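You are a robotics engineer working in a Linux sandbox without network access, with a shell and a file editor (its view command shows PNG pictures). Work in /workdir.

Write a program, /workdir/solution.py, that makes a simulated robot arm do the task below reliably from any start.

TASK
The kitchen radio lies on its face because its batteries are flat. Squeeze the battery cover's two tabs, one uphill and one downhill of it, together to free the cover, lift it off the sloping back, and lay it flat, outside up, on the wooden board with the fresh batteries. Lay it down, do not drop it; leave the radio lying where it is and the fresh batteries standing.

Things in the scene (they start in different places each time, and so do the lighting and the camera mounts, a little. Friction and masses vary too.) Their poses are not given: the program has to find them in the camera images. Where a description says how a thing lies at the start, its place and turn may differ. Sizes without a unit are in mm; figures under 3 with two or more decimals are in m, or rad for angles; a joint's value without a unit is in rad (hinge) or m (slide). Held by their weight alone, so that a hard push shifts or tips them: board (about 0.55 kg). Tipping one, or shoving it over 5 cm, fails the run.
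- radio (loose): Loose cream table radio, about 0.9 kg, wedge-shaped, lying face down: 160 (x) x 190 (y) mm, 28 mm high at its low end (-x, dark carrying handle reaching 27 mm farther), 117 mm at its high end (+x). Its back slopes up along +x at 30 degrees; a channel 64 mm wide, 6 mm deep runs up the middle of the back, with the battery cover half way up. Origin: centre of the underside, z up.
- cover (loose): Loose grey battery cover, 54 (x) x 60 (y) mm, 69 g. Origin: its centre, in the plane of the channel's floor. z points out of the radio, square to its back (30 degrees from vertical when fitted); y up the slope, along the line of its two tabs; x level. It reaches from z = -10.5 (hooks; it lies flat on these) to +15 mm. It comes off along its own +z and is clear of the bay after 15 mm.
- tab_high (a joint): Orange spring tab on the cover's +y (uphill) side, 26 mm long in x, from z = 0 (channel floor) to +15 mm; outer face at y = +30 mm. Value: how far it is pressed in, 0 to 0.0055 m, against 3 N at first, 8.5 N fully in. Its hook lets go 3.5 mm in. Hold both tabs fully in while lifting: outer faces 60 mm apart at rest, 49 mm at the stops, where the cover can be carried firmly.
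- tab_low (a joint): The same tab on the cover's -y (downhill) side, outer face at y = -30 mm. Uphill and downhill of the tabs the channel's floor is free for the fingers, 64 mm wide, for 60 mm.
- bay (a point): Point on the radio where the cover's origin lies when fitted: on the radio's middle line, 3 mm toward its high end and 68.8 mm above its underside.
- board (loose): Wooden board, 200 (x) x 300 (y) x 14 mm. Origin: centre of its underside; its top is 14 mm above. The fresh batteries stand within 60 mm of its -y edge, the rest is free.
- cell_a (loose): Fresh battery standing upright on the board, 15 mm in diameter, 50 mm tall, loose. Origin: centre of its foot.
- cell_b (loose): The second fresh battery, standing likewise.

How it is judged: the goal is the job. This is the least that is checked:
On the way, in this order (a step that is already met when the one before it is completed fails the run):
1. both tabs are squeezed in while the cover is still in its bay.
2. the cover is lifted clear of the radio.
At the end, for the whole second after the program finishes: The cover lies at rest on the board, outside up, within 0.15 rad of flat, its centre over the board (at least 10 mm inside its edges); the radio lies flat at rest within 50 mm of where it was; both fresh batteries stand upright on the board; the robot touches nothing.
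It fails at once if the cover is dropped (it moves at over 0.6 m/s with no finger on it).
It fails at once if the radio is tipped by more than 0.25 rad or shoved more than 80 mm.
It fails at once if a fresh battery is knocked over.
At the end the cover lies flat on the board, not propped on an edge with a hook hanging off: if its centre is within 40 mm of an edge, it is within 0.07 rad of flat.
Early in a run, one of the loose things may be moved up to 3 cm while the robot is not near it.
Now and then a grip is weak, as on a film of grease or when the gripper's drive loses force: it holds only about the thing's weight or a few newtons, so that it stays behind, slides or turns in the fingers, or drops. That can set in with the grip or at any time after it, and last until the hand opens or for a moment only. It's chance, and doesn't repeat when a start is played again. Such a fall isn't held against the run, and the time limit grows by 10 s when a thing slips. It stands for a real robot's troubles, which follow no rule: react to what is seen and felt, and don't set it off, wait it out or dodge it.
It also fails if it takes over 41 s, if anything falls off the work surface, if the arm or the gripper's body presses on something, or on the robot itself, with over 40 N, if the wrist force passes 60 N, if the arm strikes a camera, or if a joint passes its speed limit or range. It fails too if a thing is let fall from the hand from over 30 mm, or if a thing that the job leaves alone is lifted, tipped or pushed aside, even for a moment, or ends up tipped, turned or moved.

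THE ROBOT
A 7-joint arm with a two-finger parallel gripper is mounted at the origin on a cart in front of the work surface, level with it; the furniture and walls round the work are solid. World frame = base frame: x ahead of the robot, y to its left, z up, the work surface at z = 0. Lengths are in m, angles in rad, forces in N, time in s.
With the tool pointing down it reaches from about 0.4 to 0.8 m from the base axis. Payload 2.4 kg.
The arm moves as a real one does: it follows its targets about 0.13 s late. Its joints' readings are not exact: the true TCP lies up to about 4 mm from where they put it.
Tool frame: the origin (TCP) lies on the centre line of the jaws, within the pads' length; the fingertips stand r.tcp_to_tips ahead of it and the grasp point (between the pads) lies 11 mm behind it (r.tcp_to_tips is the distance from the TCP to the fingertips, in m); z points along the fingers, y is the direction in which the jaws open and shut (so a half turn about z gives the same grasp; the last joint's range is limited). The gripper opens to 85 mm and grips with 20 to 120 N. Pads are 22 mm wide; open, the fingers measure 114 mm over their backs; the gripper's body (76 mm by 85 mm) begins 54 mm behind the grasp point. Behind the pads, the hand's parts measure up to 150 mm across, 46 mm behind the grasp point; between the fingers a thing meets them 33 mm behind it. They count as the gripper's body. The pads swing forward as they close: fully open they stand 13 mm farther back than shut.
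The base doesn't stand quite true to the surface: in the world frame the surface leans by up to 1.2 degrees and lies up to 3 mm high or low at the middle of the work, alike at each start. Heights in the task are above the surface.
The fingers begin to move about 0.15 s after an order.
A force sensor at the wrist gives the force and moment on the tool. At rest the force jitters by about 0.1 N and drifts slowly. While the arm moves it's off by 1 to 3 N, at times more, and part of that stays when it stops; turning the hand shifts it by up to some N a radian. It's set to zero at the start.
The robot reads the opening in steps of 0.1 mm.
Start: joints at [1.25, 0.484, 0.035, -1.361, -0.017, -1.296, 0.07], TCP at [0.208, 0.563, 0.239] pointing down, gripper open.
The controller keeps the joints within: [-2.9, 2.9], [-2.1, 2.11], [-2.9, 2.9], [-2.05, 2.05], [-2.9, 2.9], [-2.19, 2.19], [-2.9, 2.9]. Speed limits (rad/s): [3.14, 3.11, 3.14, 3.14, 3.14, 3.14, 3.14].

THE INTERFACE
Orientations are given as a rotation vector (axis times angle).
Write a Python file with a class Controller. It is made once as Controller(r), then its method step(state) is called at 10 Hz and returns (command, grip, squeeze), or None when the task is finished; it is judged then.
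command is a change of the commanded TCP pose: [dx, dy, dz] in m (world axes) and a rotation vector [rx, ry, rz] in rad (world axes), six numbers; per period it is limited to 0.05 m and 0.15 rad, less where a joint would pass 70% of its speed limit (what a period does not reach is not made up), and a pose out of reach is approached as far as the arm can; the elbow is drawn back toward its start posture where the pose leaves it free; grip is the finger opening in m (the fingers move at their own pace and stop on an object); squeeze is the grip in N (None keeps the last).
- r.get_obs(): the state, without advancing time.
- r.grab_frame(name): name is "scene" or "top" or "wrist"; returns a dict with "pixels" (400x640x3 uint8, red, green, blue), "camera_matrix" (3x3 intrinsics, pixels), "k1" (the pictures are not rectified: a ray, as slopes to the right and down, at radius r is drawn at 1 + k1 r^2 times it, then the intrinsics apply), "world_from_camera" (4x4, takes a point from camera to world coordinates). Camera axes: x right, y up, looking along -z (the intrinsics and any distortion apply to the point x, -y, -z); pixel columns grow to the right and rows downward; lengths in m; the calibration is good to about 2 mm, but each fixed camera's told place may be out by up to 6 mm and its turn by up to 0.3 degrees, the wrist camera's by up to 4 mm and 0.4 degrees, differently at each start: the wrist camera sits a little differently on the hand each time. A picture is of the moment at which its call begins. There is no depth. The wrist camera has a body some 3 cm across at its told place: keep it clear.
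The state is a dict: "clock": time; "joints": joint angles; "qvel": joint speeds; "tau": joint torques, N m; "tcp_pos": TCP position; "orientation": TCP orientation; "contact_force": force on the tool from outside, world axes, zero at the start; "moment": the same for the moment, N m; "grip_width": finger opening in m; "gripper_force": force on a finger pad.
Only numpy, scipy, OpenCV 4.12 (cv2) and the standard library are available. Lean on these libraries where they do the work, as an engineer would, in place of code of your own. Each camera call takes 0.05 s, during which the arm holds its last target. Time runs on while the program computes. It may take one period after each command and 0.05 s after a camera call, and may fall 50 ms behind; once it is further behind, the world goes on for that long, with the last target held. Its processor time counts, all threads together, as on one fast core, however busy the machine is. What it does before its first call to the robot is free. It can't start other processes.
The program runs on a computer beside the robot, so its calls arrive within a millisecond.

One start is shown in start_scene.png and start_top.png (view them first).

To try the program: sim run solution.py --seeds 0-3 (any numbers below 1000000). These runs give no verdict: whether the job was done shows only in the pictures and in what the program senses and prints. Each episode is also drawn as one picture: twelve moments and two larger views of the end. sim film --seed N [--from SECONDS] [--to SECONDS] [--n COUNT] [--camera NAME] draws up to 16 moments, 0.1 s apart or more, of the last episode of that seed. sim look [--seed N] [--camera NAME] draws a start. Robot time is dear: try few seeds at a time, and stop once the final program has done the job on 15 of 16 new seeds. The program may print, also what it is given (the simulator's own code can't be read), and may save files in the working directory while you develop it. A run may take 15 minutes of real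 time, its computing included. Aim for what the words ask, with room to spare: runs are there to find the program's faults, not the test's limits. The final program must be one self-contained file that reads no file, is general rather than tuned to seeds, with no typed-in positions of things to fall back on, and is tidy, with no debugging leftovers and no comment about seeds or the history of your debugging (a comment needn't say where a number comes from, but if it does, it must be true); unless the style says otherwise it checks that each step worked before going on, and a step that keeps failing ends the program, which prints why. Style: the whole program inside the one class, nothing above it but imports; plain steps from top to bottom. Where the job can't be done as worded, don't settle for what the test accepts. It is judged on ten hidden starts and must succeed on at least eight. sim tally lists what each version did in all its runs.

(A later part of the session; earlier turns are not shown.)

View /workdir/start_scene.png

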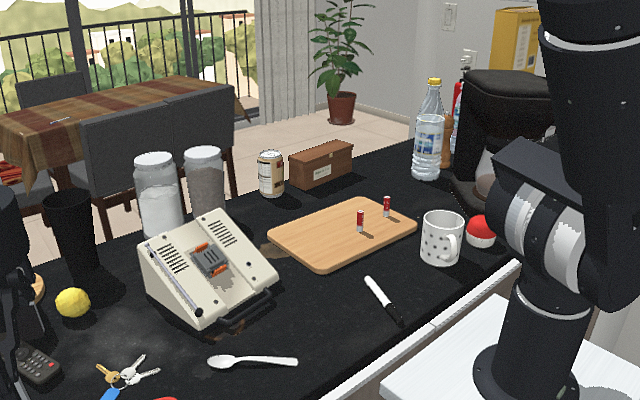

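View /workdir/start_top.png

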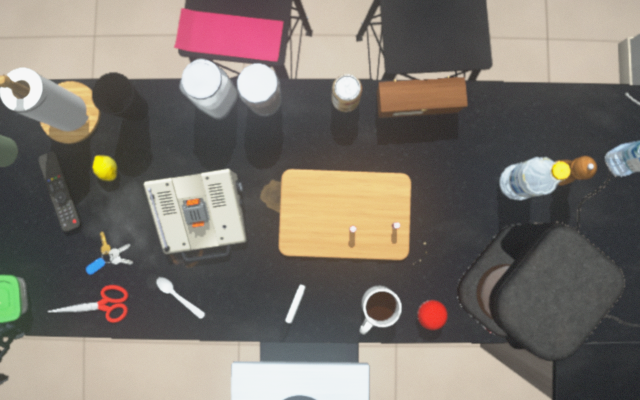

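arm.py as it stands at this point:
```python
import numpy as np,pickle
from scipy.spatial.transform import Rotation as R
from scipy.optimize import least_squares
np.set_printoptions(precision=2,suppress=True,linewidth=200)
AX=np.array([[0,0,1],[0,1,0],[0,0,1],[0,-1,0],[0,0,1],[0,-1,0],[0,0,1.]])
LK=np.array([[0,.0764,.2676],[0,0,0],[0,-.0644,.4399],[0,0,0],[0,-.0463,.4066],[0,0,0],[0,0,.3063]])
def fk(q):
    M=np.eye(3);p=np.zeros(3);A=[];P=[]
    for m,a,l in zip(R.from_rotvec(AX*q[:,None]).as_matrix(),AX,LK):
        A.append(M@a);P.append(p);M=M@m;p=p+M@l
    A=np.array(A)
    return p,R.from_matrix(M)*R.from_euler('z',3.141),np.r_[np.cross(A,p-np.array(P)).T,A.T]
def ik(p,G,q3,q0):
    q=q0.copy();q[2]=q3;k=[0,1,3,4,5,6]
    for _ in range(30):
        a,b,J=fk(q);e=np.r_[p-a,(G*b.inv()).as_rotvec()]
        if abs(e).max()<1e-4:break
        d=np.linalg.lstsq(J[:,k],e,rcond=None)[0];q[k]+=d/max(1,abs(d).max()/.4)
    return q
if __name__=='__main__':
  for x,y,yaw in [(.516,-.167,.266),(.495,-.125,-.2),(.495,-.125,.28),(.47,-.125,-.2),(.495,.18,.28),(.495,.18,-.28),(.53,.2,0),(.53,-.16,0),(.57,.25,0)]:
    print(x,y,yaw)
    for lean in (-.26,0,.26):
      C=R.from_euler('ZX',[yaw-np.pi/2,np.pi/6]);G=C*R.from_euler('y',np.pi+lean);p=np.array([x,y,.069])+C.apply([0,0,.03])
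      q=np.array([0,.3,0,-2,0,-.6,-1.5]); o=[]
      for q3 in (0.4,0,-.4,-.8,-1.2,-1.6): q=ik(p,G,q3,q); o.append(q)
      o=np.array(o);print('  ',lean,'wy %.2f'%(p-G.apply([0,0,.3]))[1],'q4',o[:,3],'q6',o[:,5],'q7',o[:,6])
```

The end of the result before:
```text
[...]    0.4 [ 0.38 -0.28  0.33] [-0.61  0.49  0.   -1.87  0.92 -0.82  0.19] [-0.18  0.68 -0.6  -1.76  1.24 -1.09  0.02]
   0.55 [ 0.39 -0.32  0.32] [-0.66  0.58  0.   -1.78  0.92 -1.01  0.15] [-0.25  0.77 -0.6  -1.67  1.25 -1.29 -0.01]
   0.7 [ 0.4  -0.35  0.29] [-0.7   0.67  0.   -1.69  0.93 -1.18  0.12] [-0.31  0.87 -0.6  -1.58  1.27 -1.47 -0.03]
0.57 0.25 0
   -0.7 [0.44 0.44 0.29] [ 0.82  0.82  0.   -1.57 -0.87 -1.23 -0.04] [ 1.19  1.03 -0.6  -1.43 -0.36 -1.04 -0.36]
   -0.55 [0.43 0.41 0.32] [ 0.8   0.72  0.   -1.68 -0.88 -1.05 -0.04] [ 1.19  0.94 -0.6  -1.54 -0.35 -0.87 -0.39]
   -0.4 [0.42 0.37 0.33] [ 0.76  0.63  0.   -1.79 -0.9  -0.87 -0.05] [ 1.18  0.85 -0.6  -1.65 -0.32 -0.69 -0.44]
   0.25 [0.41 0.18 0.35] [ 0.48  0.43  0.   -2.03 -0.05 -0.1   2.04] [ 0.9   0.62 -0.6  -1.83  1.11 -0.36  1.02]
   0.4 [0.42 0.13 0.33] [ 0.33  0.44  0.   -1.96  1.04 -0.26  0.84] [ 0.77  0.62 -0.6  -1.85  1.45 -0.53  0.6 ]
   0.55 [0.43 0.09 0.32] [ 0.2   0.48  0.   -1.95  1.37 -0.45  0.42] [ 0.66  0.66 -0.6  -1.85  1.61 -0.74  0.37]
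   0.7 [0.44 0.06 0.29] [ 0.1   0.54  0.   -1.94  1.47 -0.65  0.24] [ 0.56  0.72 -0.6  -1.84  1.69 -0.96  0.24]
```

```bash
cd /workdir; cat > plan.py <<'E'
import numpy as np,cv2,sys
from scipy.spatial.transform import Rotation as R
from multiprocessing import Pool
from arm import AX,LK
np.set_printoptions(precision=2,suppress=True,linewidth=200)
LIM=np.array([2.9,2.1,2.9,2.047,2.9,2.19,2.9]); Q0=np.array([1.25,.484,.035,-1.361,-.017,-1.296,.07])
def fk(q):
    M=np.eye(3);p=np.zeros(3);A=[];P=[]
    for t,a,l in zip(q,AX,LK):
        A.append(M@a);P.append(p);M=M@cv2.Rodrigues(a*t)[0];p=p+M@l
    return p,M*[-1,-1,1],np.c_[np.cross(A,p-np.array(P)),A].T
def go(q,p,G):
    p0,M0,_=fk(q); w=cv2.Rodrigues(G@M0.T)[0].ravel(); n=int(max(3,np.linalg.norm(p-p0)/.015,np.linalg.norm(w)/.07)); Q=[]
    for s in list(np.arange(1,n+1)/n)+[1,1]:
        a,M,J=fk(q); e=np.r_[p0+s*(p-p0)-a,cv2.Rodrigues(cv2.Rodrigues(w*s)[0]@M0@M.T)[0].ravel()]
        d=J.T@np.linalg.solve(J@J.T+1e-5*np.eye(6),e); hit=abs(q+d)>LIM
        if hit.any():
            d0=(np.clip(q+d,-LIM,LIM)-q)*hit; K=J*~hit; d=d0+K.T@np.linalg.solve(K@K.T+1e-5*np.eye(6),e-J@d0)
        q=np.clip(q+d/max(1,abs(d).max()/.4),-LIM,LIM); Q.append(q)
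    return np.array(Q),np.linalg.norm(fk(q)[0]-p)
def down(y): return R.from_euler('ZY',[y-np.pi/2,np.pi]).as_matrix()
def trial(x,y,yaw,lean,flip,tuck):
    C=R.from_euler('ZX',[yaw-np.pi/2,np.pi/6]);G=(C*R.from_euler('YZ',[np.pi+lean,np.pi*flip])).as_matrix();o=np.array([x,y,.069]);N=C.apply([0,0,1])
    W=[(np.array([tuck*np.cos(.6),tuck*np.sin(.6),.2]),down(-2.8 if flip else 0))]
    W+=[(o+N*.05+[0,0,.05],G),(o+N*.05,G),(o+N*.01,G)]
    q=Q0;QQ=[];E=0;ends=[]
    for p,g in W:
        Q,e=go(q,p,g);q=Q[-1];QQ.append(Q);E=max(E,e);ends.append(q)
    Q=np.vstack(QQ); return E<5e-4 and Q[:,5].max()<-.3 and abs(Q[:,6]).max()<2.7 and abs(Q[:,2]).max()<1.45, ends
def case(a):
    o=[]
    for tuck in (.45,.31,.295):
        for lean,flip in [(l,f) for l in (0,.15,-.15,.3,-.3,.45,-.45,.6,-.6) for f in (0,1)]:
            ok,ends=trial(*a,lean,flip,tuck)
            if ok: o.append('%5.2f f%d %s'%(lean,flip,ends[2][[2,3,5,6]]));break
        else:o.append('none'.ljust(34))
    return a,o
if __name__=='__main__':
    for t in (.33,.31,.3,.295,.29,.28): print(t,trial(.53,.2,0,0,1,t)[1][0])
    for a,o in Pool(4).map(case,[(x,y,w) for x in (.47,.495,.53,.58) for y in (-.22,-.12,.17,.26) for w in (-.29,0,.29)]): print('%.3f %5.2f %5.2f'%a,' | '.join(o))
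E
OMP_NUM_THREADS=1 python3 plan.py
```

```text
0.33 [ 1.34  0.06 -0.62 -2.05  0.04 -1.05  1.93]
0.31 [ 1.81  0.11 -1.05 -2.05  0.11 -1.04  1.94]
0.3 [ 2.01  0.22 -1.29 -2.05  0.25 -1.05  1.83]
0.295 [ 2.04  0.31 -1.37 -2.05  0.35 -1.06  1.73]
0.29 [ 2.03  0.4  -1.43 -2.05  0.45 -1.08  1.62]
0.28 [ 1.97  0.62 -1.54 -2.05  0.68 -1.17  1.35]
0.470 -0.22 -0.29  0.00 f1 [-0.79 -2.05 -0.45  0.42] | none                               | none                              
0.470 -0.22  0.00  0.00 f1 [-0.55 -2.02 -0.57  0.1 ] | none                               | none                              
0.470 -0.22  0.29  0.00 f1 [-0.5  -1.94 -0.78 -0.18] | none                               | none                              
0.470 -0.12 -0.29 -0.30 f0 [-1.37 -2.05 -0.62 -2.19] | -0.45 f0 [-1.18 -2.05 -0.4  -1.5 ] | none                              
0.470 -0.12  0.00  0.15 f1 [-0.91 -2.05 -0.81  0.03] | none                               | none                              
0.470 -0.12  0.29  0.00 f1 [-0.75 -2.05 -0.72 -0.13] | none                               | none                              
0.470  0.17 -0.29 -0.15 f0 [-0.64 -2.05 -0.54 -0.15] | -0.15 f0 [-0.94 -1.96 -0.52 -0.61] |  0.00 f1 [-1.06 -2.   -0.42  2.07]
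0.470  0.17  0.00  0.00 f0 [-1.1  -2.05 -0.4  -1.84] |  0.00 f0 [-1.1  -2.05 -0.4  -1.84] |  0.00 f1 [-1.1  -2.05 -0.4   1.3 ]
0.470  0.17  0.29 -0.15 f0 [-1.22 -2.05 -0.5  -2.31] | -0.15 f0 [-1.22 -2.05 -0.5  -2.31] | -0.15 f1 [-1.22 -2.05 -0.5   0.83]
0.470  0.26 -0.29  0.00 f0 [-0.42 -2.04 -0.51  0.08] |  0.00 f0 [-0.9  -1.89 -0.48 -0.59] |  0.00 f1 [-1.08 -1.84 -0.56  2.23]
0.470  0.26  0.00 -0.15 f0 [-0.5  -2.05 -0.48 -0.17] | -0.15 f0 [-0.88 -1.93 -0.45 -0.76] | -0.15 f1 [-1.05 -1.88 -0.51  2.06]
0.470  0.26  0.29  0.30 f1 [-0.59 -2.05 -0.5   0.51] |  0.30 f1 [-0.59 -2.05 -0.5   0.51] |  0.30 f1 [-0.59 -2.05 -0.5   0.51]
0.495 -0.22 -0.29  0.15 f1 [-0.46 -2.01 -0.52  0.4 ] | -0.60 f1 [-1.19 -1.94 -0.38  1.5 ] | none                              
0.495 -0.22  0.00  0.00 f1 [-0.43 -2.   -0.53  0.2 ] | none                               | none                              
0.495 -0.22  0.29  0.00 f1 [-0.46 -1.89 -0.77 -0.13] | none                               | none                              
0.495 -0.12 -0.29  0.00 f0 [-1.08 -2.05 -0.51 -2.53] | -0.45 f1 [-1.13 -2.   -0.4   1.74] | -0.60 f1 [-1.19 -1.93 -0.52  1.87]
0.495 -0.12  0.00  0.00 f1 [-0.87 -2.05 -0.55  0.22] | none                               | none                              
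0.495 -0.12  0.29  0.00 f1 [-0.45 -2.04 -0.6   0.02] |  0.45 f1 [-0.64 -1.73 -1.32 -0.16] | none                              
0.495  0.17 -0.29 -0.15 f0 [-0.45 -2.04 -0.57 -0.04] | -0.15 f0 [-0.92 -1.9  -0.53 -0.66] |  0.00 f1 [-1.03 -1.95 -0.43  2.04]
0.495  0.17  0.00  0.30 f1 [-1.05 -2.05 -0.68  0.5 ] |  0.30 f1 [-1.05 -2.05 -0.68  0.5 ] | -0.15 f1 [-0.99 -1.98 -0.38  1.88]
0.495  0.17  0.29  0.15 f1 [-0.71 -2.05 -0.48  0.51] |  0.15 f1 [-0.71 -2.05 -0.48  0.51] |  0.15 f1 [-0.71 -2.05 -0.48  0.51]
0.495  0.26 -0.29  0.00 f0 [-0.43 -1.98 -0.5   0.  ] |  0.00 f0 [-0.89 -1.84 -0.49 -0.64] |  0.00 f1 [-1.06 -1.79 -0.57  2.2 ]
0.495  0.26  0.00 -0.15 f0 [-0.41 -2.02 -0.49 -0.17] | -0.15 f0 [-0.86 -1.88 -0.45 -0.81] |  0.00 f1 [-0.93 -1.91 -0.38  1.86]
0.495  0.26  0.29  0.30 f0 [-0.25 -2.05 -0.4  -2.5 ] |  0.30 f0 [-0.31 -2.04 -0.42 -2.52] |  0.30 f1 [-0.45 -2.01 -0.47  0.57]
0.530 -0.22 -0.29  0.15 f0 [-0.23 -1.98 -0.45 -2.56] | -0.60 f1 [-1.08 -1.88 -0.35  1.81] | -0.60 f1 [-1.15 -1.85 -0.4   1.61]
0.530 -0.22  0.00  0.00 f1 [-0.4  -1.93 -0.52  0.29] | none                               | none                              
0.530 -0.22  0.29  0.00 f1 [-0.42 -1.83 -0.75 -0.05] |  0.15 f1 [-0.63 -1.69 -1.06 -0.13] | none                              
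0.530 -0.12 -0.29  0.15 f0 [-0.45 -2.05 -0.36 -2.42] |  0.15 f0 [-0.66 -2.01 -0.45 -2.55] | -0.45 f1 [-1.09 -1.91 -0.42  1.79]
0.530 -0.12  0.00  0.00 f0 [-0.39 -2.05 -0.36 -2.58] |  0.00 f1 [-0.67 -1.99 -0.47  0.38] | none                              
0.530 -0.12  0.29  0.00 f1 [-0.4  -1.97 -0.59  0.1 ] |  0.00 f1 [-0.63 -1.93 -0.69  0.  ] | none                              
0.530  0.17 -0.29  0.00 f1 [-0.84 -1.92 -0.38  2.3 ] |  0.00 f0 [-0.85 -1.92 -0.38 -0.86] |  0.00 f1 [-0.99 -1.87 -0.45  2.  ]
0.530  0.17  0.00  0.30 f0 [-0.4  -2.05 -0.34 -2.39] |  0.30 f0 [-0.4  -2.05 -0.34 -2.39] | -0.15 f1 [-0.96 -1.91 -0.39  1.83]
0.530  0.17  0.29  0.15 f1 [-0.29 -2.04 -0.36  0.75] |  0.15 f0 [-0.34 -2.03 -0.37 -2.43] |  0.15 f1 [-0.47 -2.   -0.42  0.64]
0.530  0.26 -0.29  0.00 f0 [-0.43 -1.9  -0.5  -0.11] |  0.00 f0 [-0.86 -1.77 -0.5  -0.71] |  0.00 f1 [-1.03 -1.73 -0.57  2.17]
0.530  0.26  0.00 -0.15 f0 [-0.41 -1.94 -0.48 -0.28] | -0.15 f0 [-0.84 -1.81 -0.47 -0.88] |  0.00 f1 [-0.89 -1.84 -0.4   1.81]
0.530  0.26  0.29  0.30 f1 [-0.22 -1.97 -0.42  0.68] |  0.30 f0 [-0.3  -1.95 -0.45 -2.5 ] |  0.30 f1 [-0.44 -1.93 -0.51  0.58]
0.580 -0.22 -0.29  0.15 f0 [-0.13 -1.89 -0.42 -2.37] |  0.00 f0 [-0.5  -1.85 -0.38 -2.26] | -0.15 f1 [-0.78 -1.82 -0.36  1.02]
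0.580 -0.22  0.00  0.00 f0 [-0.11 -1.88 -0.44 -2.57] |  0.00 f1 [-0.53 -1.79 -0.59  0.32] | none                              
0.580 -0.22  0.29  0.00 f1 [-0.36 -1.72 -0.74  0.06] |  0.00 f1 [-0.52 -1.69 -0.8   0.  ] | none                              
0.580 -0.12 -0.29  0.15 f1 [-0.38 -1.94 -0.37  0.86] |  0.15 f0 [-0.45 -1.93 -0.39 -2.33] |  0.15 f1 [-0.63 -1.89 -0.47  0.69]
0.580 -0.12  0.00  0.00 f1 [-0.36 -1.93 -0.38  0.67] |  0.00 f0 [-0.42 -1.92 -0.4  -2.52] |  0.00 f1 [-0.58 -1.89 -0.47  0.51]
0.580 -0.12  0.29  0.00 f1 [-0.35 -1.86 -0.59  0.21] |  0.00 f1 [-0.49 -1.83 -0.65  0.14] |  0.00 f1 [-0.55 -1.82 -0.68  0.11]
0.580  0.17 -0.29  0.00 f0 [-0.47 -1.92 -0.38 -0.38] |  0.00 f0 [-0.81 -1.8  -0.42 -0.95] |  0.00 f1 [-0.95 -1.76 -0.48  1.96]
0.580  0.17  0.00 -0.15 f1 [-0.78 -1.84 -0.37  2.03] | -0.15 f0 [-0.78 -1.83 -0.37 -1.13] | -0.15 f1 [-0.91 -1.79 -0.42  1.78]
0.580  0.17  0.29  0.15 f1 [-0.28 -1.91 -0.41  0.77] |  0.15 f0 [-0.33 -1.9  -0.42 -2.41] |  0.15 f1 [-0.46 -1.87 -0.48  0.65]
0.580  0.26 -0.29  0.00 f0 [-0.42 -1.78 -0.51 -0.25] |  0.00 f0 [-0.83 -1.66 -0.53 -0.79] |  0.00 f1 [-0.99 -1.62 -0.6   2.13]
0.580  0.26  0.00  0.00 f1 [-0.69 -1.78 -0.37  2.  ] |  0.00 f0 [-0.7  -1.77 -0.37 -1.17] |  0.00 f1 [-0.84 -1.73 -0.43  1.75]
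0.580  0.26  0.29  0.30 f0 [ 0.15 -1.93 -0.36 -2.2 ] |  0.15 f0 [-0.34 -1.85 -0.36 -2.08] |  0.00 f1 [-0.63 -1.8  -0.36  1.28]
```

```bash
cd /workdir; cat > solution.py <<'E'
import itertools

import cv2
import numpy as np
from scipy.ndimage import convolve1d, gaussian_filter1d, map_coordinates
from scipy.optimize import least_squares
from scipy.spatial.transform import Rotation, Slerp


class Controller:
    """Takes the battery cover off the radio and lays it on the board.

    The steps are generators that yield one command per period. Poses are 4x4
    matrices in the world frame; units are m, rad, N and s.
    """

    # The things.
    SLOPE = np.pi / 6
    RADIO_BACK = np.array([[-0.08, -0.095, 0.028], [-0.08, 0.095, 0.028],
                           [0.08, -0.095, 0.117], [0.08, 0.095, 0.117]])
    BAY = (0.003, 0.0, 0.0688)
    TAB = np.array(list(itertools.product((-0.013, 0.013), (0.0255, 0.030), (0.0, 0.015))))
    HOOK_DEPTH = 0.0105
    PRESSED_WIDTH = 0.049
    BOARD_SIZE = np.array([0.2, 0.3])
    BOARD_TOP = 0.014
    CELL_HEIGHT = 0.05

    # The arm: joint axes and the links after them, fitted to the poses it reports.
    AXES = np.array([[0, 0, 1], [0, 1, 0], [0, 0, 1], [0, -1, 0],
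                     [0, 0, 1], [0, -1, 0], [0, 0, 1]], float)
    LINKS = np.array([[0, 0.0764, 0.2676], [0, 0, 0], [0, -0.0644, 0.4399], [0, 0, 0],
                      [0, -0.0463, 0.4066], [0, 0, 0], [0, 0, 0.3063]])
    JOINT_LIMITS = np.array([2.9, 2.1, 2.9, 2.047, 2.9, 2.19, 2.9])
    PAD_HALF_WIDTH = 0.011

    # How the job is done.
    OPEN_WIDTH = 0.074
    SQUEEZE = 35.0
    TIP_CLEARANCE = 0.003
    LOOK_DISTANCE = 0.04
    CARRY_HEIGHT = 0.145
    ATTEMPTS = 4
    UP = np.array([0.0, 0.0, 1.0])

    def __init__(self, r):
        self.r = r
        self.state = None
        self.grip = 0.085
        self.camera_shift = np.zeros(3)
        self.radio = self.board = self.cells = self.cover = None
        self.in_bay = True
        self.steps = self.job()

    def step(self, state):
        self.state = state
        command = next(self.steps, None)
        return None if command is None else (command, self.grip, self.SQUEEZE)

    # ------------------------------------------------------------------ the job

    def job(self):
        steps = (self.survey, self.hover_over_cover, self.straddle_tabs, self.squeeze_tabs,
                 self.lift_cover, self.carry_to_board, self.lay_down, self.check_result)
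        for _ in range(self.ATTEMPTS):
            for step in steps:
                fault = yield from step()
                self.say(f"{step.__name__}: {fault or 'ok'}")
                if fault:
                    break
            else:
                self.say("Done: the cover lies on the board.")
                return
            yield from self.back_off()
        self.say(f"Giving up after {self.ATTEMPTS} attempts: {fault}.")

    def survey(self):
        """Stand clear of the top camera's view and find the things in it."""
        yield from self.move([self.pose((0.31, 0.32, 0.24), "X", np.pi)])
        frame = self.r.grab_frame("top")
        if not self.find_radio(frame):
            return "the radio is not to be seen"
        if not self.find_board(frame):
            return "the board is not to be seen"
        if not self.find_cover(frame):
            return "the cover is not to be seen"

    def hover_over_cover(self):
        """Bring the hand over the cover until the wrist camera finds it lined up."""
        self.grip = 0.085
        for _ in range(3):
            path = self.plan_grasp()
            if path is None:
                return "no grasp of the cover is within reach"
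            yield from self.move(path)
            expected = self.cover[:3, 3]
            if not self.measure_cover(self.wrist_frame()):
                return "the wrist camera does not see both tabs"
            if np.linalg.norm(self.cover[:3, 3] - expected) < 0.015:
                break
        self.grip = self.OPEN_WIDTH
        yield from self.move([self.grasp_pose(self.LOOK_DISTANCE - 0.005)])
        self.calibrate_on_fingertips(self.r.grab_frame("wrist"))
        if not self.measure_cover(self.wrist_frame()):
            return "the wrist camera does not see both tabs"

    def straddle_tabs(self):
        """Lower the open fingers on either side of the tabs."""
        yield from self.move([self.grasp_pose(0.02)], speed=0.06)
        rest = self.state["contact_force"]
        if not (yield from self.move([self.grasp_pose()], speed=0.025,
                                     stop=lambda: self.force_since(rest) > 6)):
            return "the fingers met something on the way down"

    def squeeze_tabs(self):
        """Press both tabs in to their stops."""
        yield from self.work_fingers(self.PRESSED_WIDTH)
        self.grip = self.PRESSED_WIDTH - 0.015
        yield from self.wait(4)
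        if abs(self.state["grip_width"] - self.PRESSED_WIDTH) > 0.002:
            return f"the fingers stopped {self.state['grip_width'] * 1000:.1f} mm apart"

    def lift_cover(self):
        """Draw the cover out along its own axis."""
        rest = self.state["contact_force"]
        lifted = self.shifted(self.tcp(), 0.03 * self.cover[:3, 2])
        free = yield from self.move([lifted], speed=0.04,
                                    stop=lambda: self.hand_empty() or self.force_since(rest) > 20)
        if self.hand_empty():
            return "the cover stayed behind"
        if not free:
            return "the cover is caught"

    def carry_to_board(self):
        """Level the cover and bring it over the free part of the board."""
        self.find_board(self.r.grab_frame("top"))
        yield from self.move(self.plan_carry(), speed=0.2, stop=self.hand_empty)
        if self.hand_empty():
            return "the cover slipped out"

    def lay_down(self):
        """Lower the cover until the board carries it, then let go."""
        yield from self.wait(2)
        rest = self.state["contact_force"][2]
        for _ in range(50):
            yield np.r_[-0.001 * self.UP, 0, 0, 0]
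            if self.state["contact_force"][2] - rest > 3:
                break
        else:
            return "the board was not felt"
        yield np.r_[0.001 * self.UP, 0, 0, 0]
        yield from self.wait(2)
        self.cover = self.tcp() @ np.linalg.inv(self.hold)
        self.in_bay = False
        yield from self.work_fingers(self.OPEN_WIDTH)
        yield from self.move([self.grasp_pose(self.LOOK_DISTANCE)], speed=0.08)

    def check_result(self):
        yield from self.wait(1)
        if not self.measure_cover(self.wrist_frame()):
            return "the cover is not where it was laid"

    def back_off(self):
        yield from self.work_fingers(self.OPEN_WIDTH)
        yield from self.move([self.tcp() @ self.pose((0, 0, -0.04))], speed=0.08)

    # ----------------------------------------------------------------- planning

    def plan_grasp(self):
        """Choose how to hold the cover, and return the path to the pose over it.

        Square to the sloping back the elbow is often folded to its limit and
        the wrist straight. Leaning the hand about the jaws' axis relieves
        both, and the pads stay flat on the tabs.
        """
        for lean in (0, 0.15, -0.15, 0.3, -0.3, 0.45, -0.45):
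            for turn in (0, np.pi):
                tip_height = self.TIP_CLEARANCE + self.PAD_HALF_WIDTH * abs(np.sin(lean))
                reach = (0.009 - tip_height) / np.cos(lean) - self.tip_reach(self.PRESSED_WIDTH)
                self.hold = (self.pose((0, 0, 0.009), "YZ", (np.pi + lean, turn))
                             @ self.pose((0, 0, reach)))
                path = [self.grasp_pose(self.LOOK_DISTANCE)]
                if np.linalg.norm(path[0][:3, 3] - self.state["tcp_pos"]) > 0.06:
                    path.insert(0, self.shifted(path[0], 0.06 * self.UP))
                if self.feasible(path + [self.grasp_pose()]):
                    return path
        return None

    def grasp_pose(self, distance=0.0):
        """The hand's pose, drawn back from the grasp along the cover's axis."""
        return self.cover @ self.pose((0, 0, distance)) @ self.hold

    def plan_carry(self):
        """The path to just over the spot farthest from the board's edges and the cells."""
        grid = np.mgrid[-0.04:0.041:0.005, -0.09:0.091:0.005, 0:1].reshape(3, -1).T
        spots = self.transform(self.board, grid)
        room = (self.BOARD_SIZE / 2 - abs(grid[:, :2])).min(axis=1) + 0.05
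        for cell in self.cells:
            room = np.minimum(room, np.linalg.norm((spots - cell)[:, :2], axis=1))
        spot = spots[np.argmax(room)]
        hand = self.tcp()
        cover = hand @ np.linalg.inv(self.hold)
        raised = self.shifted(hand, (self.CARRY_HEIGHT - cover[2, 3]) * self.UP)
        heading = np.arctan2(cover[1, 0], cover[0, 0])
        paths = [[raised] + [self.pose((*spot[:2], height), "Z", heading + turn) @ self.hold
                             for height in (self.CARRY_HEIGHT, spot[2] + self.HOOK_DEPTH + 0.02)]
                 for turn in (0, 0.5, -0.5, 1, -1)]
        return next(filter(self.feasible, paths), paths[0])

    def feasible(self, path):
        """Whether the arm can follow the path with its wrist bent and travel to spare."""
        _, joints, miss = self.rehearse(path)
        return (miss < 0.004 and joints[:, 5].max() < max(-0.35, joints[0, 5] + 0.03)
                and abs(joints[:, 6]).max() < 2.6 and abs(joints[:, 2]).max() < 1.45)

    def rehearse(self, path):
        """Follow the path on the arm's model: finely spaced poses, joints, worst miss."""
        poses = [self.tcp()]
        for goal in path:
            start = poses[-1]
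            change = self.difference(goal, start)
            count = int(max(np.linalg.norm(change[:3]) / 0.01, np.linalg.norm(change[3:]) / 0.06)) + 1
            poses.extend(self.interpolate([start, goal], [0, 1], np.arange(1, count + 1) / count))
        joints, miss = [self.state["joints"]], 0.0
        reached, jacobian = self.kinematics(joints[0])
        for goal in poses[1:]:
            q = joints[-1].copy()
            error = self.difference(goal, reached)
            free = np.ones(7, bool)
            for _ in range(2):
                left = error - jacobian @ (q - joints[-1])
                q[free] += np.linalg.lstsq(jacobian[:, free], left, rcond=1e-3)[0]
                free = abs(q) < self.JOINT_LIMITS
                q = np.clip(q, -self.JOINT_LIMITS, self.JOINT_LIMITS)
            change = q - joints[-1]
            joints.append(joints[-1] + change / max(1, abs(change).max() / 0.4))
            reached, jacobian = self.kinematics(joints[-1])
            miss = max(miss, np.linalg.norm((goal - reached)[:3, 3]))
        return np.array(poses), np.array(joints), miss

    def kinematics(self, joints):
        """The TCP's pose and Jacobian."""
        pose, axes, origins = np.eye(4), [], []
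        for angle, axis, link in zip(joints, self.AXES, self.LINKS):
            axes.append(pose[:3, :3] @ axis)
            origins.append(pose[:3, 3].copy())
            pose[:3, :3] = pose[:3, :3] @ cv2.Rodrigues(angle * axis)[0]
            pose[:3, 3] += pose[:3, :3] @ link
        return pose * (-1, -1, 1, 1), np.hstack([np.cross(axes, pose[:3, 3] - origins), axes]).T

    # ------------------------------------------------------------------- motion

    def move(self, path, speed=0.3, stop=lambda: False):
        """Go smoothly through the poses of the path; False if `stop` cut it short."""
        poses, joints, _ = self.rehearse(path)
        changes = np.array([self.difference(b, a) for a, b in zip(poses, poses[1:])])
        periods = np.max([np.linalg.norm(changes[:, :3], axis=1) / (0.1 * speed),
                          np.linalg.norm(changes[:, 3:], axis=1) / 0.11,
                          abs(np.diff(joints, axis=0)).max(axis=1) / 0.16], axis=0)
        times = np.r_[0, np.cumsum(periods + 1e-6)]
        ticks = np.clip(np.arange(-2, times[-1] + 2), 0, times[-1])
        track = convolve1d(self.interpolate(poses, times, ticks), np.ones(3) / 3, axis=0, mode="nearest")
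        last = len(track) - 1
        for tick in range(1, last + 10):
            due, sent, ahead = track[np.clip([tick - 2, tick - 1, tick], 0, last)]
            error = self.difference(due, self.tcp())
            if tick > last + 1 and np.linalg.norm(error * (1, 1, 1, 0.1, 0.1, 0.1)) < 0.0006:
                break
            yield self.difference(ahead, sent) + 0.3 * error
            if stop():
                return False
        return True

    def work_fingers(self, width):
        """Open or shut slowly, moving the hand so that the fingertips keep their height."""
        start = self.state["grip_width"]
        widths = np.linspace(start, width, int(abs(width - start) / 0.003) + 2)
        for before, self.grip in zip(widths, widths[1:]):
            swing = self.tip_reach(self.grip) - self.tip_reach(before)
            yield np.r_[-swing * self.tcp()[:3, 2], 0, 0, 0]

    def wait(self, periods):
        for _ in range(periods):
            yield np.zeros(6)

    def tip_reach(self, width):
        """How far the fingertips stand ahead of the TCP at this opening."""
        return self.r.tcp_to_tips - 0.013 * (width / 0.085) ** 2.5

    def hand_empty(self):
        return self.state["grip_width"] < self.PRESSED_WIDTH - 0.004

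    def force_since(self, rest):
        return np.linalg.norm(self.state["contact_force"] - rest)

    def tcp(self):
        pose = self.pose(self.state["tcp_pos"])
        pose[:3, :3] = Rotation.from_rotvec(self.state["orientation"]).as_matrix()
        return pose

    def say(self, text):
        print(f"{self.state['clock']:5.1f} s  {text}")

    # ----------------------------------------------------------- the top camera

    def find_radio(self, frame):
        """Fit the sloping back to the pale outline that suits it best."""
        hsv = cv2.cvtColor(frame["pixels"], cv2.COLOR_RGB2HSV)
        fits = []
        for outline in self.outlines(cv2.inRange(hsv, (0, 0, 150), (180, 90, 255)), 2000):
            box, size = self.rectangle(frame, outline, self.RADIO_BACK[:, 2].mean())
            if abs(size - np.ptp(self.RADIO_BACK[:, :2], axis=0)).max() > 0.035:
                continue
            seen = self.extents(outline)

            def misfit(x):
                corners = self.transform(self.pose((x[0], x[1], 0), "Z", x[2]), self.RADIO_BACK)
                return self.extents(self.project(frame, corners)) - seen

            heading = np.arctan2(box[1, 0], box[0, 0])
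            fits += [least_squares(misfit, (*box[:2, 3], heading + turn), max_nfev=8)
                     for turn in (0, np.pi)]
        if fits:
            self.dbg = [f.cost for f in fits]
            x, y, heading = min(fits, key=lambda fit: fit.cost).x
            self.radio = self.pose((x, y, 0), "Z", heading)
        return bool(fits)

    def find_board(self, frame):
        """Find the wooden rectangle of the board's size, and the cells' pale tops on it."""
        hsv = cv2.cvtColor(frame["pixels"], cv2.COLOR_RGB2HSV)
        wood = cv2.inRange(hsv, (11, 80, 155), (25, 190, 255))
        for outline in self.outlines(wood, 4000):
            board, size = self.rectangle(frame, outline, self.BOARD_TOP)
            if abs(size - self.BOARD_SIZE).max() > 0.015:
                continue
            pale = self.outlines(cv2.inRange(hsv, (0, 0, 150), (180, 70, 255)), 3, 80)
            tops = [self.on_level(frame, top, self.BOARD_TOP + self.CELL_HEIGHT).mean(axis=0)
                    for top in pale]
            self.board = board
            self.cells = [top for top in tops if self.inside_board(top) > 0]
            return True
        return False

    def find_cover(self, frame):
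        self.cover = self.radio @ self.pose(self.BAY, "ZX", (-np.pi / 2, self.SLOPE))
        return True

    def rectangle(self, frame, outline, height):
        """Pose (x along the short sides) and size of the level rectangle round an outline."""
        points = self.on_level(frame, outline, height)[:, :2]
        centre, size, angle = cv2.minAreaRect(points.astype(np.float32))
        heading = np.radians(angle + 90 * (size[0] > size[1]))
        return self.pose((*centre, height), "Z", heading), np.sort(size)

    def inside_board(self, point):
        """How far a point lies inside the board's edges."""
        local = self.transform(np.linalg.inv(self.board), point)
        return (self.BOARD_SIZE / 2 - abs(local[:2])).min()

    # --------------------------------------------------------- the wrist camera

    def wrist_frame(self):
        frame = self.r.grab_frame("wrist")
        return dict(frame, world_from_camera=frame["world_from_camera"] @ self.pose(self.camera_shift))

    def calibrate_on_fingertips(self, frame):
        """Correct the camera's told place by the edges of the dark pads in its picture."""
        width = self.state["grip_width"]
        light = np.log(frame["pixels"].max(axis=2) + 20.0)
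        edges = []
        for side in (-1, 1):
            tip = np.array([0, side * width / 2, self.tip_reach(width)])
            edges.append((tip + np.linspace((-0.005, 0, 0), (0.005, 0, 0), 15), (-side, 0)))
        for side in (-1, 1):
            corner = np.array([self.PAD_HALF_WIDTH, side * width / 2, self.tip_reach(width)])
            edges.append((corner + side * np.linspace((0, 0.001, 0), (0, 0.003, 0), 6), (0, -1)))
        camera, hand = frame["world_from_camera"], self.tcp()
        offsets = np.arange(-18, 18.1, 0.25)
        shift, found = np.zeros(3), []

        def pixels(points, shift):
            return self.project(frame, self.transform(hand, points) - camera[:3, :3] @ shift)

        def misfit(shift):
            return np.r_[[pixels(points, shift).mean(axis=0) @ outward - place
                          for (points, outward), place in zip(edges, found)], 100 * shift]

        for points, outward in edges:
            expected = pixels(points, shift)
            scan = expected + offsets[:, None, None] * outward
            profile = map_coordinates(light, (scan[..., 1], scan[..., 0]), order=1).mean(axis=1)
            rise = gaussian_filter1d(profile, 3, order=1)
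            found.append(expected.mean(axis=0) @ outward + offsets[np.argmax(rise)])
            shift = least_squares(misfit, shift, method="lm").x
        self.dbg = (shift * 1000, misfit(shift))
        if np.linalg.norm(shift) < 0.007 and abs(misfit(shift)).max() < 2:
            self.camera_shift = shift

    def measure_cover(self, frame):
        """Refine the cover's pose by fitting its two tabs to their orange outlines."""
        tabs = (self.TAB, self.TAB * (1, -1, 1))
        expected = np.array([self.project(frame, self.transform(self.cover, tab)).mean(axis=0)
                             for tab in tabs])
        span = expected[0] - expected[1]

        def mismatch(pair):
            a, b = [outline.mean(axis=0) for outline in pair] - expected
            return (np.linalg.norm(a - b) + 0.1 * np.linalg.norm(a + b)) / np.linalg.norm(span)

        outlines = self.outlines(self.orange(frame), 200, 4000)
        pair = min(itertools.permutations(outlines, 2), key=mismatch, default=None)
        if pair is None or mismatch(pair) > 0.6:
            return False
        # Only the tabs' outer sides count: the cover hides part of the inner ones.
        outward = np.arctan2(span[1], span[0]) + np.linspace(-np.pi / 2, np.pi / 2, 13)
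        angles = (outward, outward + np.pi)
        seen = np.ravel([self.extents(*each) for each in zip(pair, angles)])
        tilt_weight = 300 if self.in_bay else 5

        def moved(x):
            pose = self.shifted(self.cover, x[:3])
            pose[:3, :3] = cv2.Rodrigues(x[3:])[0] @ pose[:3, :3]
            return pose

        def misfit(x):
            drawn = [self.project(frame, self.transform(moved(x), tab)) for tab in tabs]
            return np.r_[np.ravel([self.extents(*each) for each in zip(drawn, angles)]) - seen,
                         tilt_weight * x[3:5]]

        fit = least_squares(misfit, np.zeros(6), loss="soft_l1", x_scale=[0.01] * 3 + [0.1] * 3, max_nfev=30)
        self.dbg = fit.fun
        self.cover = moved(fit.x)
        return True

    # ------------------------------------------------------ pictures and poses

    @staticmethod
    def orange(frame):
        red, green, blue = cv2.split(frame["pixels"].astype(np.float32))
        return np.uint8((red > 45) & (green < 0.66 * red) & (green - blue > 0.08 * red))

    @staticmethod
    def outlines(mask, least, most=np.inf):
        contours = cv2.findContours(mask, cv2.RETR_EXTERNAL, cv2.CHAIN_APPROX_NONE)[0]
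        return [c[:, 0].astype(float) for c in contours if least <= cv2.contourArea(c) <= most]

    @staticmethod
    def extents(pixels, angles=np.linspace(0, 2 * np.pi, 48, endpoint=False)):
        """How far the pixels reach in each direction."""
        return (pixels @ [np.cos(angles), np.sin(angles)]).max(axis=0)

    @staticmethod
    def project(frame, points):
        camera = frame["world_from_camera"]
        local = (points - camera[:3, 3]) @ camera[:3, :3] * (1, -1, -1)
        return cv2.projectPoints(local, np.zeros(3), np.zeros(3), frame["camera_matrix"],
                                 np.array([frame["k1"], 0, 0, 0]))[0][:, 0]

    @staticmethod
    def on_level(frame, pixels, height):
        """Where the pixels' rays meet the level plane at this height."""
        camera = frame["world_from_camera"]
        slopes = cv2.undistortPoints(pixels.reshape(-1, 1, 2), frame["camera_matrix"],
                                     np.array([frame["k1"], 0, 0, 0]))[:, 0]
        rays = np.c_[slopes, np.ones(len(slopes))] * (1, -1, -1) @ camera[:3, :3].T
        return camera[:3, 3] + rays * (height - camera[2, 3]) / rays[:, 2:]

    @staticmethod
    def pose(position, axes="Z", angles=0.0):
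        pose = np.eye(4)
        pose[:3, :3] = Rotation.from_euler(axes, angles).as_matrix()
        pose[:3, 3] = position
        return pose

    @staticmethod
    def shifted(pose, shift):
        pose = pose.copy()
        pose[:3, 3] += shift
        return pose

    @staticmethod
    def transform(pose, points):
        return points @ pose[:3, :3].T + pose[:3, 3]

    @staticmethod
    def difference(goal, start):
        """The command that takes one pose to another."""
        turn = Rotation.from_matrix(goal[:3, :3] @ start[:3, :3].T)
        return np.r_[(goal - start)[:3, 3], turn.as_rotvec()]

    @staticmethod
    def interpolate(poses, times, at):
        poses = np.asarray(poses)
        between = np.tile(np.eye(4), (len(at), 1, 1))
        between[:, :3, :3] = Slerp(times, Rotation.from_matrix(poses[:, :3, :3]))(at).as_matrix()
        between[:, :3, 3] = np.transpose([np.interp(at, times, axis) for axis in poses[:, :3, 3].T])
        return between
E
cat > off.py <<'E'
import numpy as np,pickle,time,types
from scipy.spatial.transform import Rotation as R
from solution import Controller
np.set_printoptions(precision=3,suppress=True,linewidth=220)
c=Controller(types.SimpleNamespace(tcp_to_tips=.008))
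for i,(f,p,y) in enumerate(pickle.load(open('d/tops.pkl','rb'))):
    t=time.time(); a=c.find_radio(f); b=c.find_board(f)
    print(i,a,b,c.radio[:2,3],'%.2f'%np.arctan2(c.radio[1,0],c.radio[0,0]),y and round(y,2),np.sort(c.dbg).round(0),c.board[:2,3],[(c.transform(np.linalg.inv(c.board),x)[:2]*np.sign(c.board[0,0])) for x in c.cells],round(time.time()-t,3))
F,L=pickle.load(open('d/probe2.pkl','rb'))
c.find_radio(F[0][2])
for tag,n,f,st in F[2:]:
    if n!='wrist':continue
    c.state=st;c.find_cover(None);t=time.time()
    c.calibrate_on_fingertips(f);print(tag,c.dbg)
    print('   ',c.measure_cover(f),c.cover[:3,3]*1e3,R.from_matrix(c.cover[:3,:3]).as_euler('ZXY'),time.time()-t,np.round(c.dbg,1) if len(c.dbg)>2 else '')
E
python3 off.py
```

```text
0 True True [0.544 0.199] -0.30 -0.18 [ 41. 671.] [ 0.505 -0.132] [array([-0.067, -0.008]), array([ 0.023, -0.097])] 0.01
1 True True [ 0.511 -0.169] 0.27 0.2 [  49.  256.  746. 1139.] [0.542 0.209] [array([ 0.045, -0.097]), array([ 0.062, -0.039])] 0.012
2 True True [0.511 0.202] -0.25 -0.16 [ 30. 646.] [ 0.496 -0.142] [array([-0.   , -0.011]), array([ 0.027, -0.064])] 0.008
3 True True [ 0.494 -0.168] 0.05 -0.0 [ 27. 223. 465. 780.] [0.543 0.168] [array([ 0.02, -0.07]), array([ 0.066, -0.003])] 0.011
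4 True True [0.572 0.221] -0.26 -0.14 [ 57. 840.] [ 0.535 -0.062] [array([-0.058, -0.103]), array([ 0.04 , -0.029])] 0.007
5 True True [ 0.49  -0.172] -0.13 -0.19 [ 29. 203.] [0.572 0.194] [array([-0.067, -0.077]), array([-0.014, -0.129])] 0.007
6 True True [0.537 0.205] -0.08 0.02 [ 66. 714.] [ 0.564 -0.09 ] [array([-0.079, -0.02 ]), array([-0.036, -0.104])] 0.007
7 True True [ 0.511 -0.134] -0.16 -0.21 [  45.  146.  686. 1089.] [0.546 0.257] [array([-0.022, -0.101]), array([ 0.074, -0.062])] 0.012
8 True True [0.517 0.264] 0.16 0.28 [ 29. 800.] [ 0.529 -0.197] [array([-0.068, -0.129]), array([ 0.018, -0.094])] 0.007
9 True True [ 0.545 -0.128] 0.16 0.13 [ 28. 168.] [0.475 0.135] [array([ 0.013, -0.099]), array([ 0.063, -0.043])] 0.007
10 True True [0.572 0.194] -0.22 -0.11 [ 21. 550.] [ 0.474 -0.166] [array([-0.039, -0.085]), array([ 0.026, -0.066])] 0.006
11 True True [0.501 0.222] -0.30 -0.19 [ 28. 863.] [ 0.491 -0.16 ] [array([-0.017, -0.056]), array([ 0.07 , -0.044])] 0.007
12 True True [ 0.513 -0.186] -0.20 -0.26 [ 63. 196.] [0.577 0.191] [array([ 0.072, -0.104]), array([0.051, 0.007])] 0.006
13 True True [ 0.492 -0.126] -0.14 -0.17 [ 42. 113. 690. 973.] [0.472 0.189] [array([-0.061, -0.06 ]), array([ 0.073, -0.092])] 0.011
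14 True True [ 0.538 -0.16 ] 0.21 0.17 [ 29. 197.] [0.486 0.129] [array([-0.043, -0.101]), array([ 0.011, -0.111])] 0.006
15 True True [0.549 0.25 ] -0.28 -0.14 [  64. 1033.] [ 0.492 -0.092] [array([-0.042, -0.02 ]), array([ 0.013, -0.082])] 0.006
16 True True [ 0.537 -0.201] -0.09 -0.14 [ 33. 235.] [0.515 0.129] [array([ 0.047, -0.112]), array([ 0.08 , -0.044])] 0.006
17 True True [0.564 0.19 ] -0.09 0.04 [ 53. 635. 666. 932.] [ 0.59  -0.208] [array([-0.013, -0.07 ]), array([-0.007, -0.115])] 0.011
18 True True [ 0.563 -0.157] -0.25 -0.27 [ 20. 172.] [0.533 0.215] [array([-0.025, -0.024]), array([ 0.043, -0.014])] 0.007
19 True True [ 0.511 -0.146] -0.26 -0.28 [ 27. 114.] [0.566 0.248] [array([-0.042, -0.055]), array([-0.027, -0.112])] 0.007
20 True True [ 0.52  -0.196] 0.01 -0.1 [ 46. 296.] [0.503 0.17 ] [array([-0.076, -0.105]), array([-0.015, -0.037])] 0.008
21 True True [0.559 0.228] -0.26 -0.12 [ 70. 847.] [ 0.523 -0.087] [array([-0.013, -0.063]), array([ 0.029, -0.11 ])] 0.007
22 True True [ 0.524 -0.123] 0.09 0.06 [ 23. 145.] [0.522 0.234] [array([ 0.05 , -0.007]), array([ 0.063, -0.097])] 0.006
23 True True [0.55  0.233] -0.24 -0.11 [ 29. 762.] [ 0.51  -0.226] [array([-0.077, -0.012]), array([-0.029, -0.052])] 0.006
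24 True True [ 0.531 -0.156] 0.00 -0.02 [  45.  198.  673.  989. 1220. 2267.] [0.55 0.2 ] [array([-0.023, -0.032]), array([ 0.041, -0.028])] 0.016
25 True True [0.503 0.175] -0.10 -0.0 [ 64. 500.] [ 0.499 -0.186] [array([-0.05 ,  0.008]), array([ 0.005, -0.051])] 0.007
26 True True [0.531 0.198] 0.12 0.25 [ 14. 564.] [ 0.491 -0.169] [array([-0.008, -0.074]), array([ 0.061, -0.03 ])] 0.007
27 True True [ 0.562 -0.142] -0.11 -0.14 [ 55. 103.] [0.499 0.218] [array([ 0.011, -0.039]), array([ 0.062, -0.064])] 0.006
28 True True [0.564 0.254] -0.29 -0.15 [  56. 1111.] [ 0.484 -0.072] [array([ 0.003, -0.024]), array([ 0.07 , -0.116])] 0.007
29 True True [0.491 0.222] -0.15 -0.02 [ 68. 783.] [ 0.523 -0.174] [array([-0.045, -0.038]), array([ 0.037, -0.089])] 0.007
30 True True [0.508 0.213] 0.04 0.14 [ 69. 700.] [ 0.504 -0.209] [array([-0.009, -0.019]), array([ 0.075, -0.121])] 0.007
31 True True [ 0.542 -0.199] -0.01 -0.06 [ 65. 270.] [0.542 0.163] [array([-0.079, -0.061]), array([-0.007, -0.099])] 0.007
32 True True [ 0.543 -0.126] -0.10 -0.14 [ 26. 118.] [0.576 0.175] [array([-0.018, -0.081]), array([ 0.028, -0.041])] 0.007
33 True True [ 0.535 -0.176] -0.15 -0.21 [ 78. 148.] [0.502 0.125] [array([-0.021, -0.012]), array([ 0.054, -0.027])] 0.006
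34 True True [0.487 0.254] 0.08 None [  69.  582.  959. 1033.] [ 0.556 -0.191] [array([-0.046, -0.017]), array([ 0.011, -0.112])] 0.011
35 True True [ 0.493 -0.202] 0.27 None [ 27. 331.] [0.56  0.137] [array([-0.004, -0.053]), array([ 0.043, -0.026])] 0.006
36 True True [0.507 0.209] -0.07 0.02 [ 31. 685.] [ 0.529 -0.148] [array([ 0.03 , -0.115]), array([ 0.062, -0.039])] 0.007
37 True True [ 0.511 -0.166] 0.12 0.08 [ 67. 261.] [0.561 0.121] [array([-0.   , -0.066]), array([ 0.056, -0.087])] 0.007
38 True True [0.533 0.198] 0.07 0.18 [ 38. 647.] [ 0.565 -0.169] [array([-0.022, -0.014]), array([ 0.067, -0.062])] 0.006
39 True True [ 0.533 -0.139] -0.11 -0.14 [ 11. 131. 504. 770.] [0.57  0.239] [array([ 0.021, -0.1  ]), array([ 0.077, -0.012])] 0.01
150 (array([ 3.094,  4.766, -2.518]), array([ 0.014,  0.003, -0.861,  0.875,  0.309,  0.477, -0.252]))
    True [ 516.496 -177.483   72.84 ] [-1.285  0.523 -0.   ] 0.024630308151245117 [-0.6 -0.6 -0.6 -0.5 -0.4 -0.3  0.6  1.9  1.4  0.8 -0.1 -1.1 -2.  -0.9 -0.6 -0.2  0.1  0.1 -0.5  0.2  0.5  1.   0.8  0.2 -0.5 -1.1 -0.   0. ]
90 (array([ 3.015,  4.293, -2.777]), array([ 0.016,  0.007,  0.639, -0.625,  0.301,  0.429, -0.278]))
    True [ 516.996 -180.12    70.057] [-1.312  0.524  0.   ] 0.024747848510742188 [-1.7 -0.4  0.2  0.1 -0.4 -0.3  1.   0.5  0.5  0.5 -0.2 -1.  -1.7 -1.3 -0.7 -0.1  0.1  0.3  0.4 -0.9  0.6  1.1  0.8 -0.2 -1.3 -2.3  0.1 -0.1]
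40 (array([ 2.982,  4.298, -2.624]), array([ 0.015,  0.006,  0.639, -0.625,  0.298,  0.43 , -0.262]))
    True [ 516.327 -179.787   70.008] [-1.304  0.524  0.   ] 0.026804447174072266 [-2.3 -1.   0.3  0.2 -0.8  0.2  1.   1.2  0.9  0.1 -0.7 -1.4 -2.1 -1.6 -1.  -0.3  0.5  0.4  0.4 -0.6  1.3  1.   0.5 -0.7 -1.8 -3.8  0.1 -0.1]
w0.072 (array([ 2.978,  4.19 , -2.662]), array([ 0.018,  0.009,  0.639, -0.625,  0.298,  0.419, -0.266]))
    True [ 516.425 -179.901   69.907] [-1.306  0.524  0.   ] 0.02550482749938965 [-2.5 -1.   0.1 -0.2 -0.7  0.7  0.9  1.2  0.8  0.1 -0.6 -1.2 -1.8 -1.5 -1.  -0.4  0.2  0.4  0.2 -0.2  0.9  1.3  0.8 -0.5 -2.2 -3.9  0.2 -0.1]
w0.06 (array([ 2.95 ,  4.12 , -2.522]), array([ 0.021,  0.011,  0.389, -0.375,  0.295,  0.412, -0.252]))
    True [ 516.293 -179.811   70.033] [-1.309  0.524  0.001] 0.025904178619384766 [-2.5 -1.   0.1 -0.1 -0.7  0.8  1.   0.9  0.8  0.1 -0.5 -1.3 -2.7 -1.7 -1.2 -0.5  0.2  0.5  0.4 -0.2  1.1  1.4  0.4 -0.7 -1.7 -2.6  0.2 -0.1]
w0.049 (array([ 2.954,  4.087, -2.851]), array([ 0.029,  0.019,  0.639, -0.625,  0.295,  0.409, -0.285]))
    True [ 517.6   -179.974   68.67 ] [-1.32   0.525  0.001] 0.025614261627197266 [-2.6 -1.2  0.4  0.  -0.4  1.2  1.3  0.7  0.4 -0.4 -1.1 -1.9 -3.3 -3.5 -1.8  0.2  2.1  4.   5.5 -1.3 -0.2  0.   0.4 -0.2 -0.9 -1.6  0.2 -0.3]
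w0.02 (array([ 2.87 ,  3.928, -3.75 ]), array([ 0.089,  0.079,  0.263, -0.25 ,  0.287,  0.393, -0.375]))
    True [ 527.336 -180.971   48.016] [-1.181  0.523 -0.001] 0.028608322143554688 [ 13.3  10.3   6.2   0.3  -6.  -11.3 -12.1  -6.3  -1.    4.3   9.3  13.7  18.1   8.3   5.2   1.8  -1.8  -5.2  -8.5  -3.5  -1.3   0.9   1.3   0.8   0.3   0.7  -0.2   0. ]
w0.0 (array([ 2.89 ,  4.4  , -0.551]), array([-4.743, -4.753,  0.015,  0.   ,  0.289,  0.44 , -0.055]))
    True [ 516.415 -179.912   69.908] [-1.309  0.524  0.   ] 0.024001598358154297 [-2.6 -1.2  0.3 -0.3 -0.8  0.7  0.9  0.9  0.8  0.2 -0.5 -1.3 -2.6 -1.6 -1.1 -0.5  0.2  0.5  0.3 -0.3  1.2  1.4  0.9 -0.8 -2.4 -3.8  0.2 -0.1]
```

```bash
cd /workdir; sed -i 's/(0.0255, 0.030), (0.0, 0.015)/(0.0255, 0.030), (-0.004, 0.015)/' solution.py; python3 off.py | tail -16 | head -8
cat > wrap.txt <<'E'


import pickle, os, glob
Base = Controller
class Rec:
    def __init__(s, r, c): s.r=r; s.c=c; s.tcp_to_tips=r.tcp_to_tips
    def get_obs(s): return s.r.get_obs()
    def grab_frame(s, n):
        f=s.r.grab_frame(n); c=s.c
        c.F.append((n,f,c.state,{k:getattr(c,k,None) for k in ('cover','hold','radio','board','cells','in_bay','camera_shift')})); return f
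class Controller(Base):
    def __init__(s, r):
        s.F=[]; s.L=[]; super().__init__(Rec(r,s))
        s.out=None
    def say(s,t):
        np.set_printoptions(precision=2,suppress=True,linewidth=200)
        st=s.state; super().say(f"{t:32s} w {st['grip_width']*1e3:.1f} F {st['contact_force']} q {st['joints']}")
    def step(s, st):
        o=super().step(st)
        s.L.append((st,o))
        if s.out is None and s.F:
            name='d/run_%d.pkl'%int(s.F[0][1]['world_from_camera'][0,3]*1e6); print(name); s.out=open(name,'wb')
        if s.out:
            pickle.dump((s.F,s.L),s.out); s.out.flush(); s.F=[]; s.L=[]
        if o is None: print('shift',s.camera_shift*1e3,'hold z',s.hold[:3,2],s.hold[:3,0])
        return o
E
cat > ld.py <<'E'
import pickle,numpy as np,glob,os,cv2,types
np.set_printoptions(precision=2,suppress=True,linewidth=220)
def load(n):
    F=[];L=[];f=open(n if '/' in str(n) else f'd/run_{n}.pkl','rb')
    try:
        while 1: a,b=pickle.load(f);F+=a;L+=b
    except EOFError: return F,L
def trace(n,a,b):
    for s,o in load(n)[1]:
        if a<=s['clock']<=b and o: print('%.2f'%s['clock'],s['tcp_pos']*1e3,'cmd',o[0][:3]*1e3,'g %.1f w %.1f f %.1f'%(o[1]*1e3,s['grip_width']*1e3,s['gripper_force']),'F',s['contact_force'])
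def show(n):
    I=[f[1]['pixels'][...,::-1] for f in load(n)[0]]
    I+=[I[0]*0]*(-len(I)%3)
    cv2.imwrite('m.png',np.vstack([np.hstack(I[i:i+3]) for i in range(0,len(I),3)]))
E
cat solution.py wrap.txt > dev.py; sim run dev.py --seeds 13
```

```text
150 (array([ 3.094,  4.766, -2.518]), array([ 0.014,  0.003, -0.861,  0.875,  0.309,  0.477, -0.252]))
    True [ 519.469 -181.105   68.215] [-1.288  0.524 -0.   ] 0.026174545288085938 [ 0.4  0.1 -0.2 -0.5 -0.8 -1.  -0.5  1.1  1.   0.8  0.2 -0.3 -0.9 -0.   0.1  0.2  0.3  0.  -0.8 -0.5 -0.5  0.3  0.6  0.5  0.3  0.1  0.  -0.1]
90 (array([ 3.015,  4.293, -2.777]), array([ 0.016,  0.007,  0.639, -0.625,  0.301,  0.429, -0.278]))
    True [ 518.294 -181.273   68.321] [-1.315  0.524  0.   ] 0.02525472640991211 [-0.6  0.3  0.5 -0.  -0.9 -1.2  0.5  0.1  0.4  0.7  0.2 -0.3 -0.8 -0.8 -0.3  0.2  0.2  0.2  0.2 -1.5 -0.2  0.5  0.8  0.2 -0.3 -0.9  0.  -0.1]
40 (array([ 2.982,  4.298, -2.624]), array([ 0.015,  0.006,  0.639, -0.625,  0.298,  0.43 , -0.262]))
    True [ 517.148 -180.684   68.957] [-1.31   0.524  0.   ] 0.025289297103881836 [-0.7 -0.   0.7 -0.  -1.6 -0.8  0.4  0.7  0.8  0.4 -0.  -0.5 -0.9 -1.1 -0.6 -0.   0.6  0.4  0.2 -1.4  0.3  0.1  0.5  0.1 -0.2 -1.6  0.1 -0.1]
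w0.072 (array([ 2.978,  4.19 , -2.662]), array([ 0.018,  0.009,  0.639, -0.625,  0.298,  0.419, -0.266]))
    True [ 517.199 -180.749   68.902] [-1.311  0.524  0.   ] 0.02567005157470703 [-0.8  0.1  0.6 -0.3 -1.5 -0.3  0.3  0.8  0.7  0.3 -0.  -0.4 -0.8 -0.9 -0.5 -0.1  0.4  0.4 -0.  -0.9  0.1  0.6  0.8  0.3 -0.7 -1.8  0.1 -0.1]
seed 13: ran (21.8 s)
  peaks (forces smoothed over 0.04 s; joint_speed as a share of its limit): {'wrist_N': 7.45, 'joint_speed': 0.51}
  printed:
      2.1 s  survey: ok                       w 85.0 F [0.36 0.26 0.23] q [ 1.11  0.21 -0.27 -1.76  0.06 -1.18  0.83]
    d/run_473258.pkl
      6.0 s  hover_over_cover: ok             w 74.0 F [0.33 0.63 0.3 ] q [ 0.42  0.52 -0.84 -2.04  1.22 -0.45  0.42]
      9.0 s  straddle_tabs: ok                w 74.0 F [0.53 0.26 0.24] q [ 0.3   0.58 -0.73 -2.02  1.35 -0.43  0.28]
     10.3 s  squeeze_tabs: ok                 w 47.6 F [-1.39  0.98  3.42] q [ 0.32  0.58 -0.75 -2.02  1.33 -0.44  0.3 ]
     12.1 s  lift_cover: ok                   w 47.6 F [ 0.72  0.02 -0.83] q [ 0.42  0.54 -0.86 -2.03  1.26 -0.48  0.39]
     15.8 s  carry_to_board: ok               w 47.6 F [ 0.9   0.17 -1.04] q [ 0.85  0.78 -0.53 -1.56  0.46 -0.93  1.89]
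     20.4 s  lay_down: ok                     w 74.0 F [ 0.9   0.11 -0.16] q [ 0.6   0.6  -0.13 -1.64  0.09 -0.9   2.16]
     20.4 s  check_result: ok                 w 74.0 F [ 1.03  0.02 -0.03] q [ 0.6   0.6  -0.13 -1.64  0.09 -0.9   2.16]
     20.4 s  Done: the cover lies on the board. w 74.0 F [ 1.03  0.02 -0.03] q [ 0.6   0.6  -0.13 -1.64  0.09 -0.9   2.16]
    shift [-1.81  3.16 -3.59] hold z [ 0.  0. -1.] [1. 0. 0.]
seed 13 drawn, picture: /workdir/pics/film_3_13.png
1 run
```

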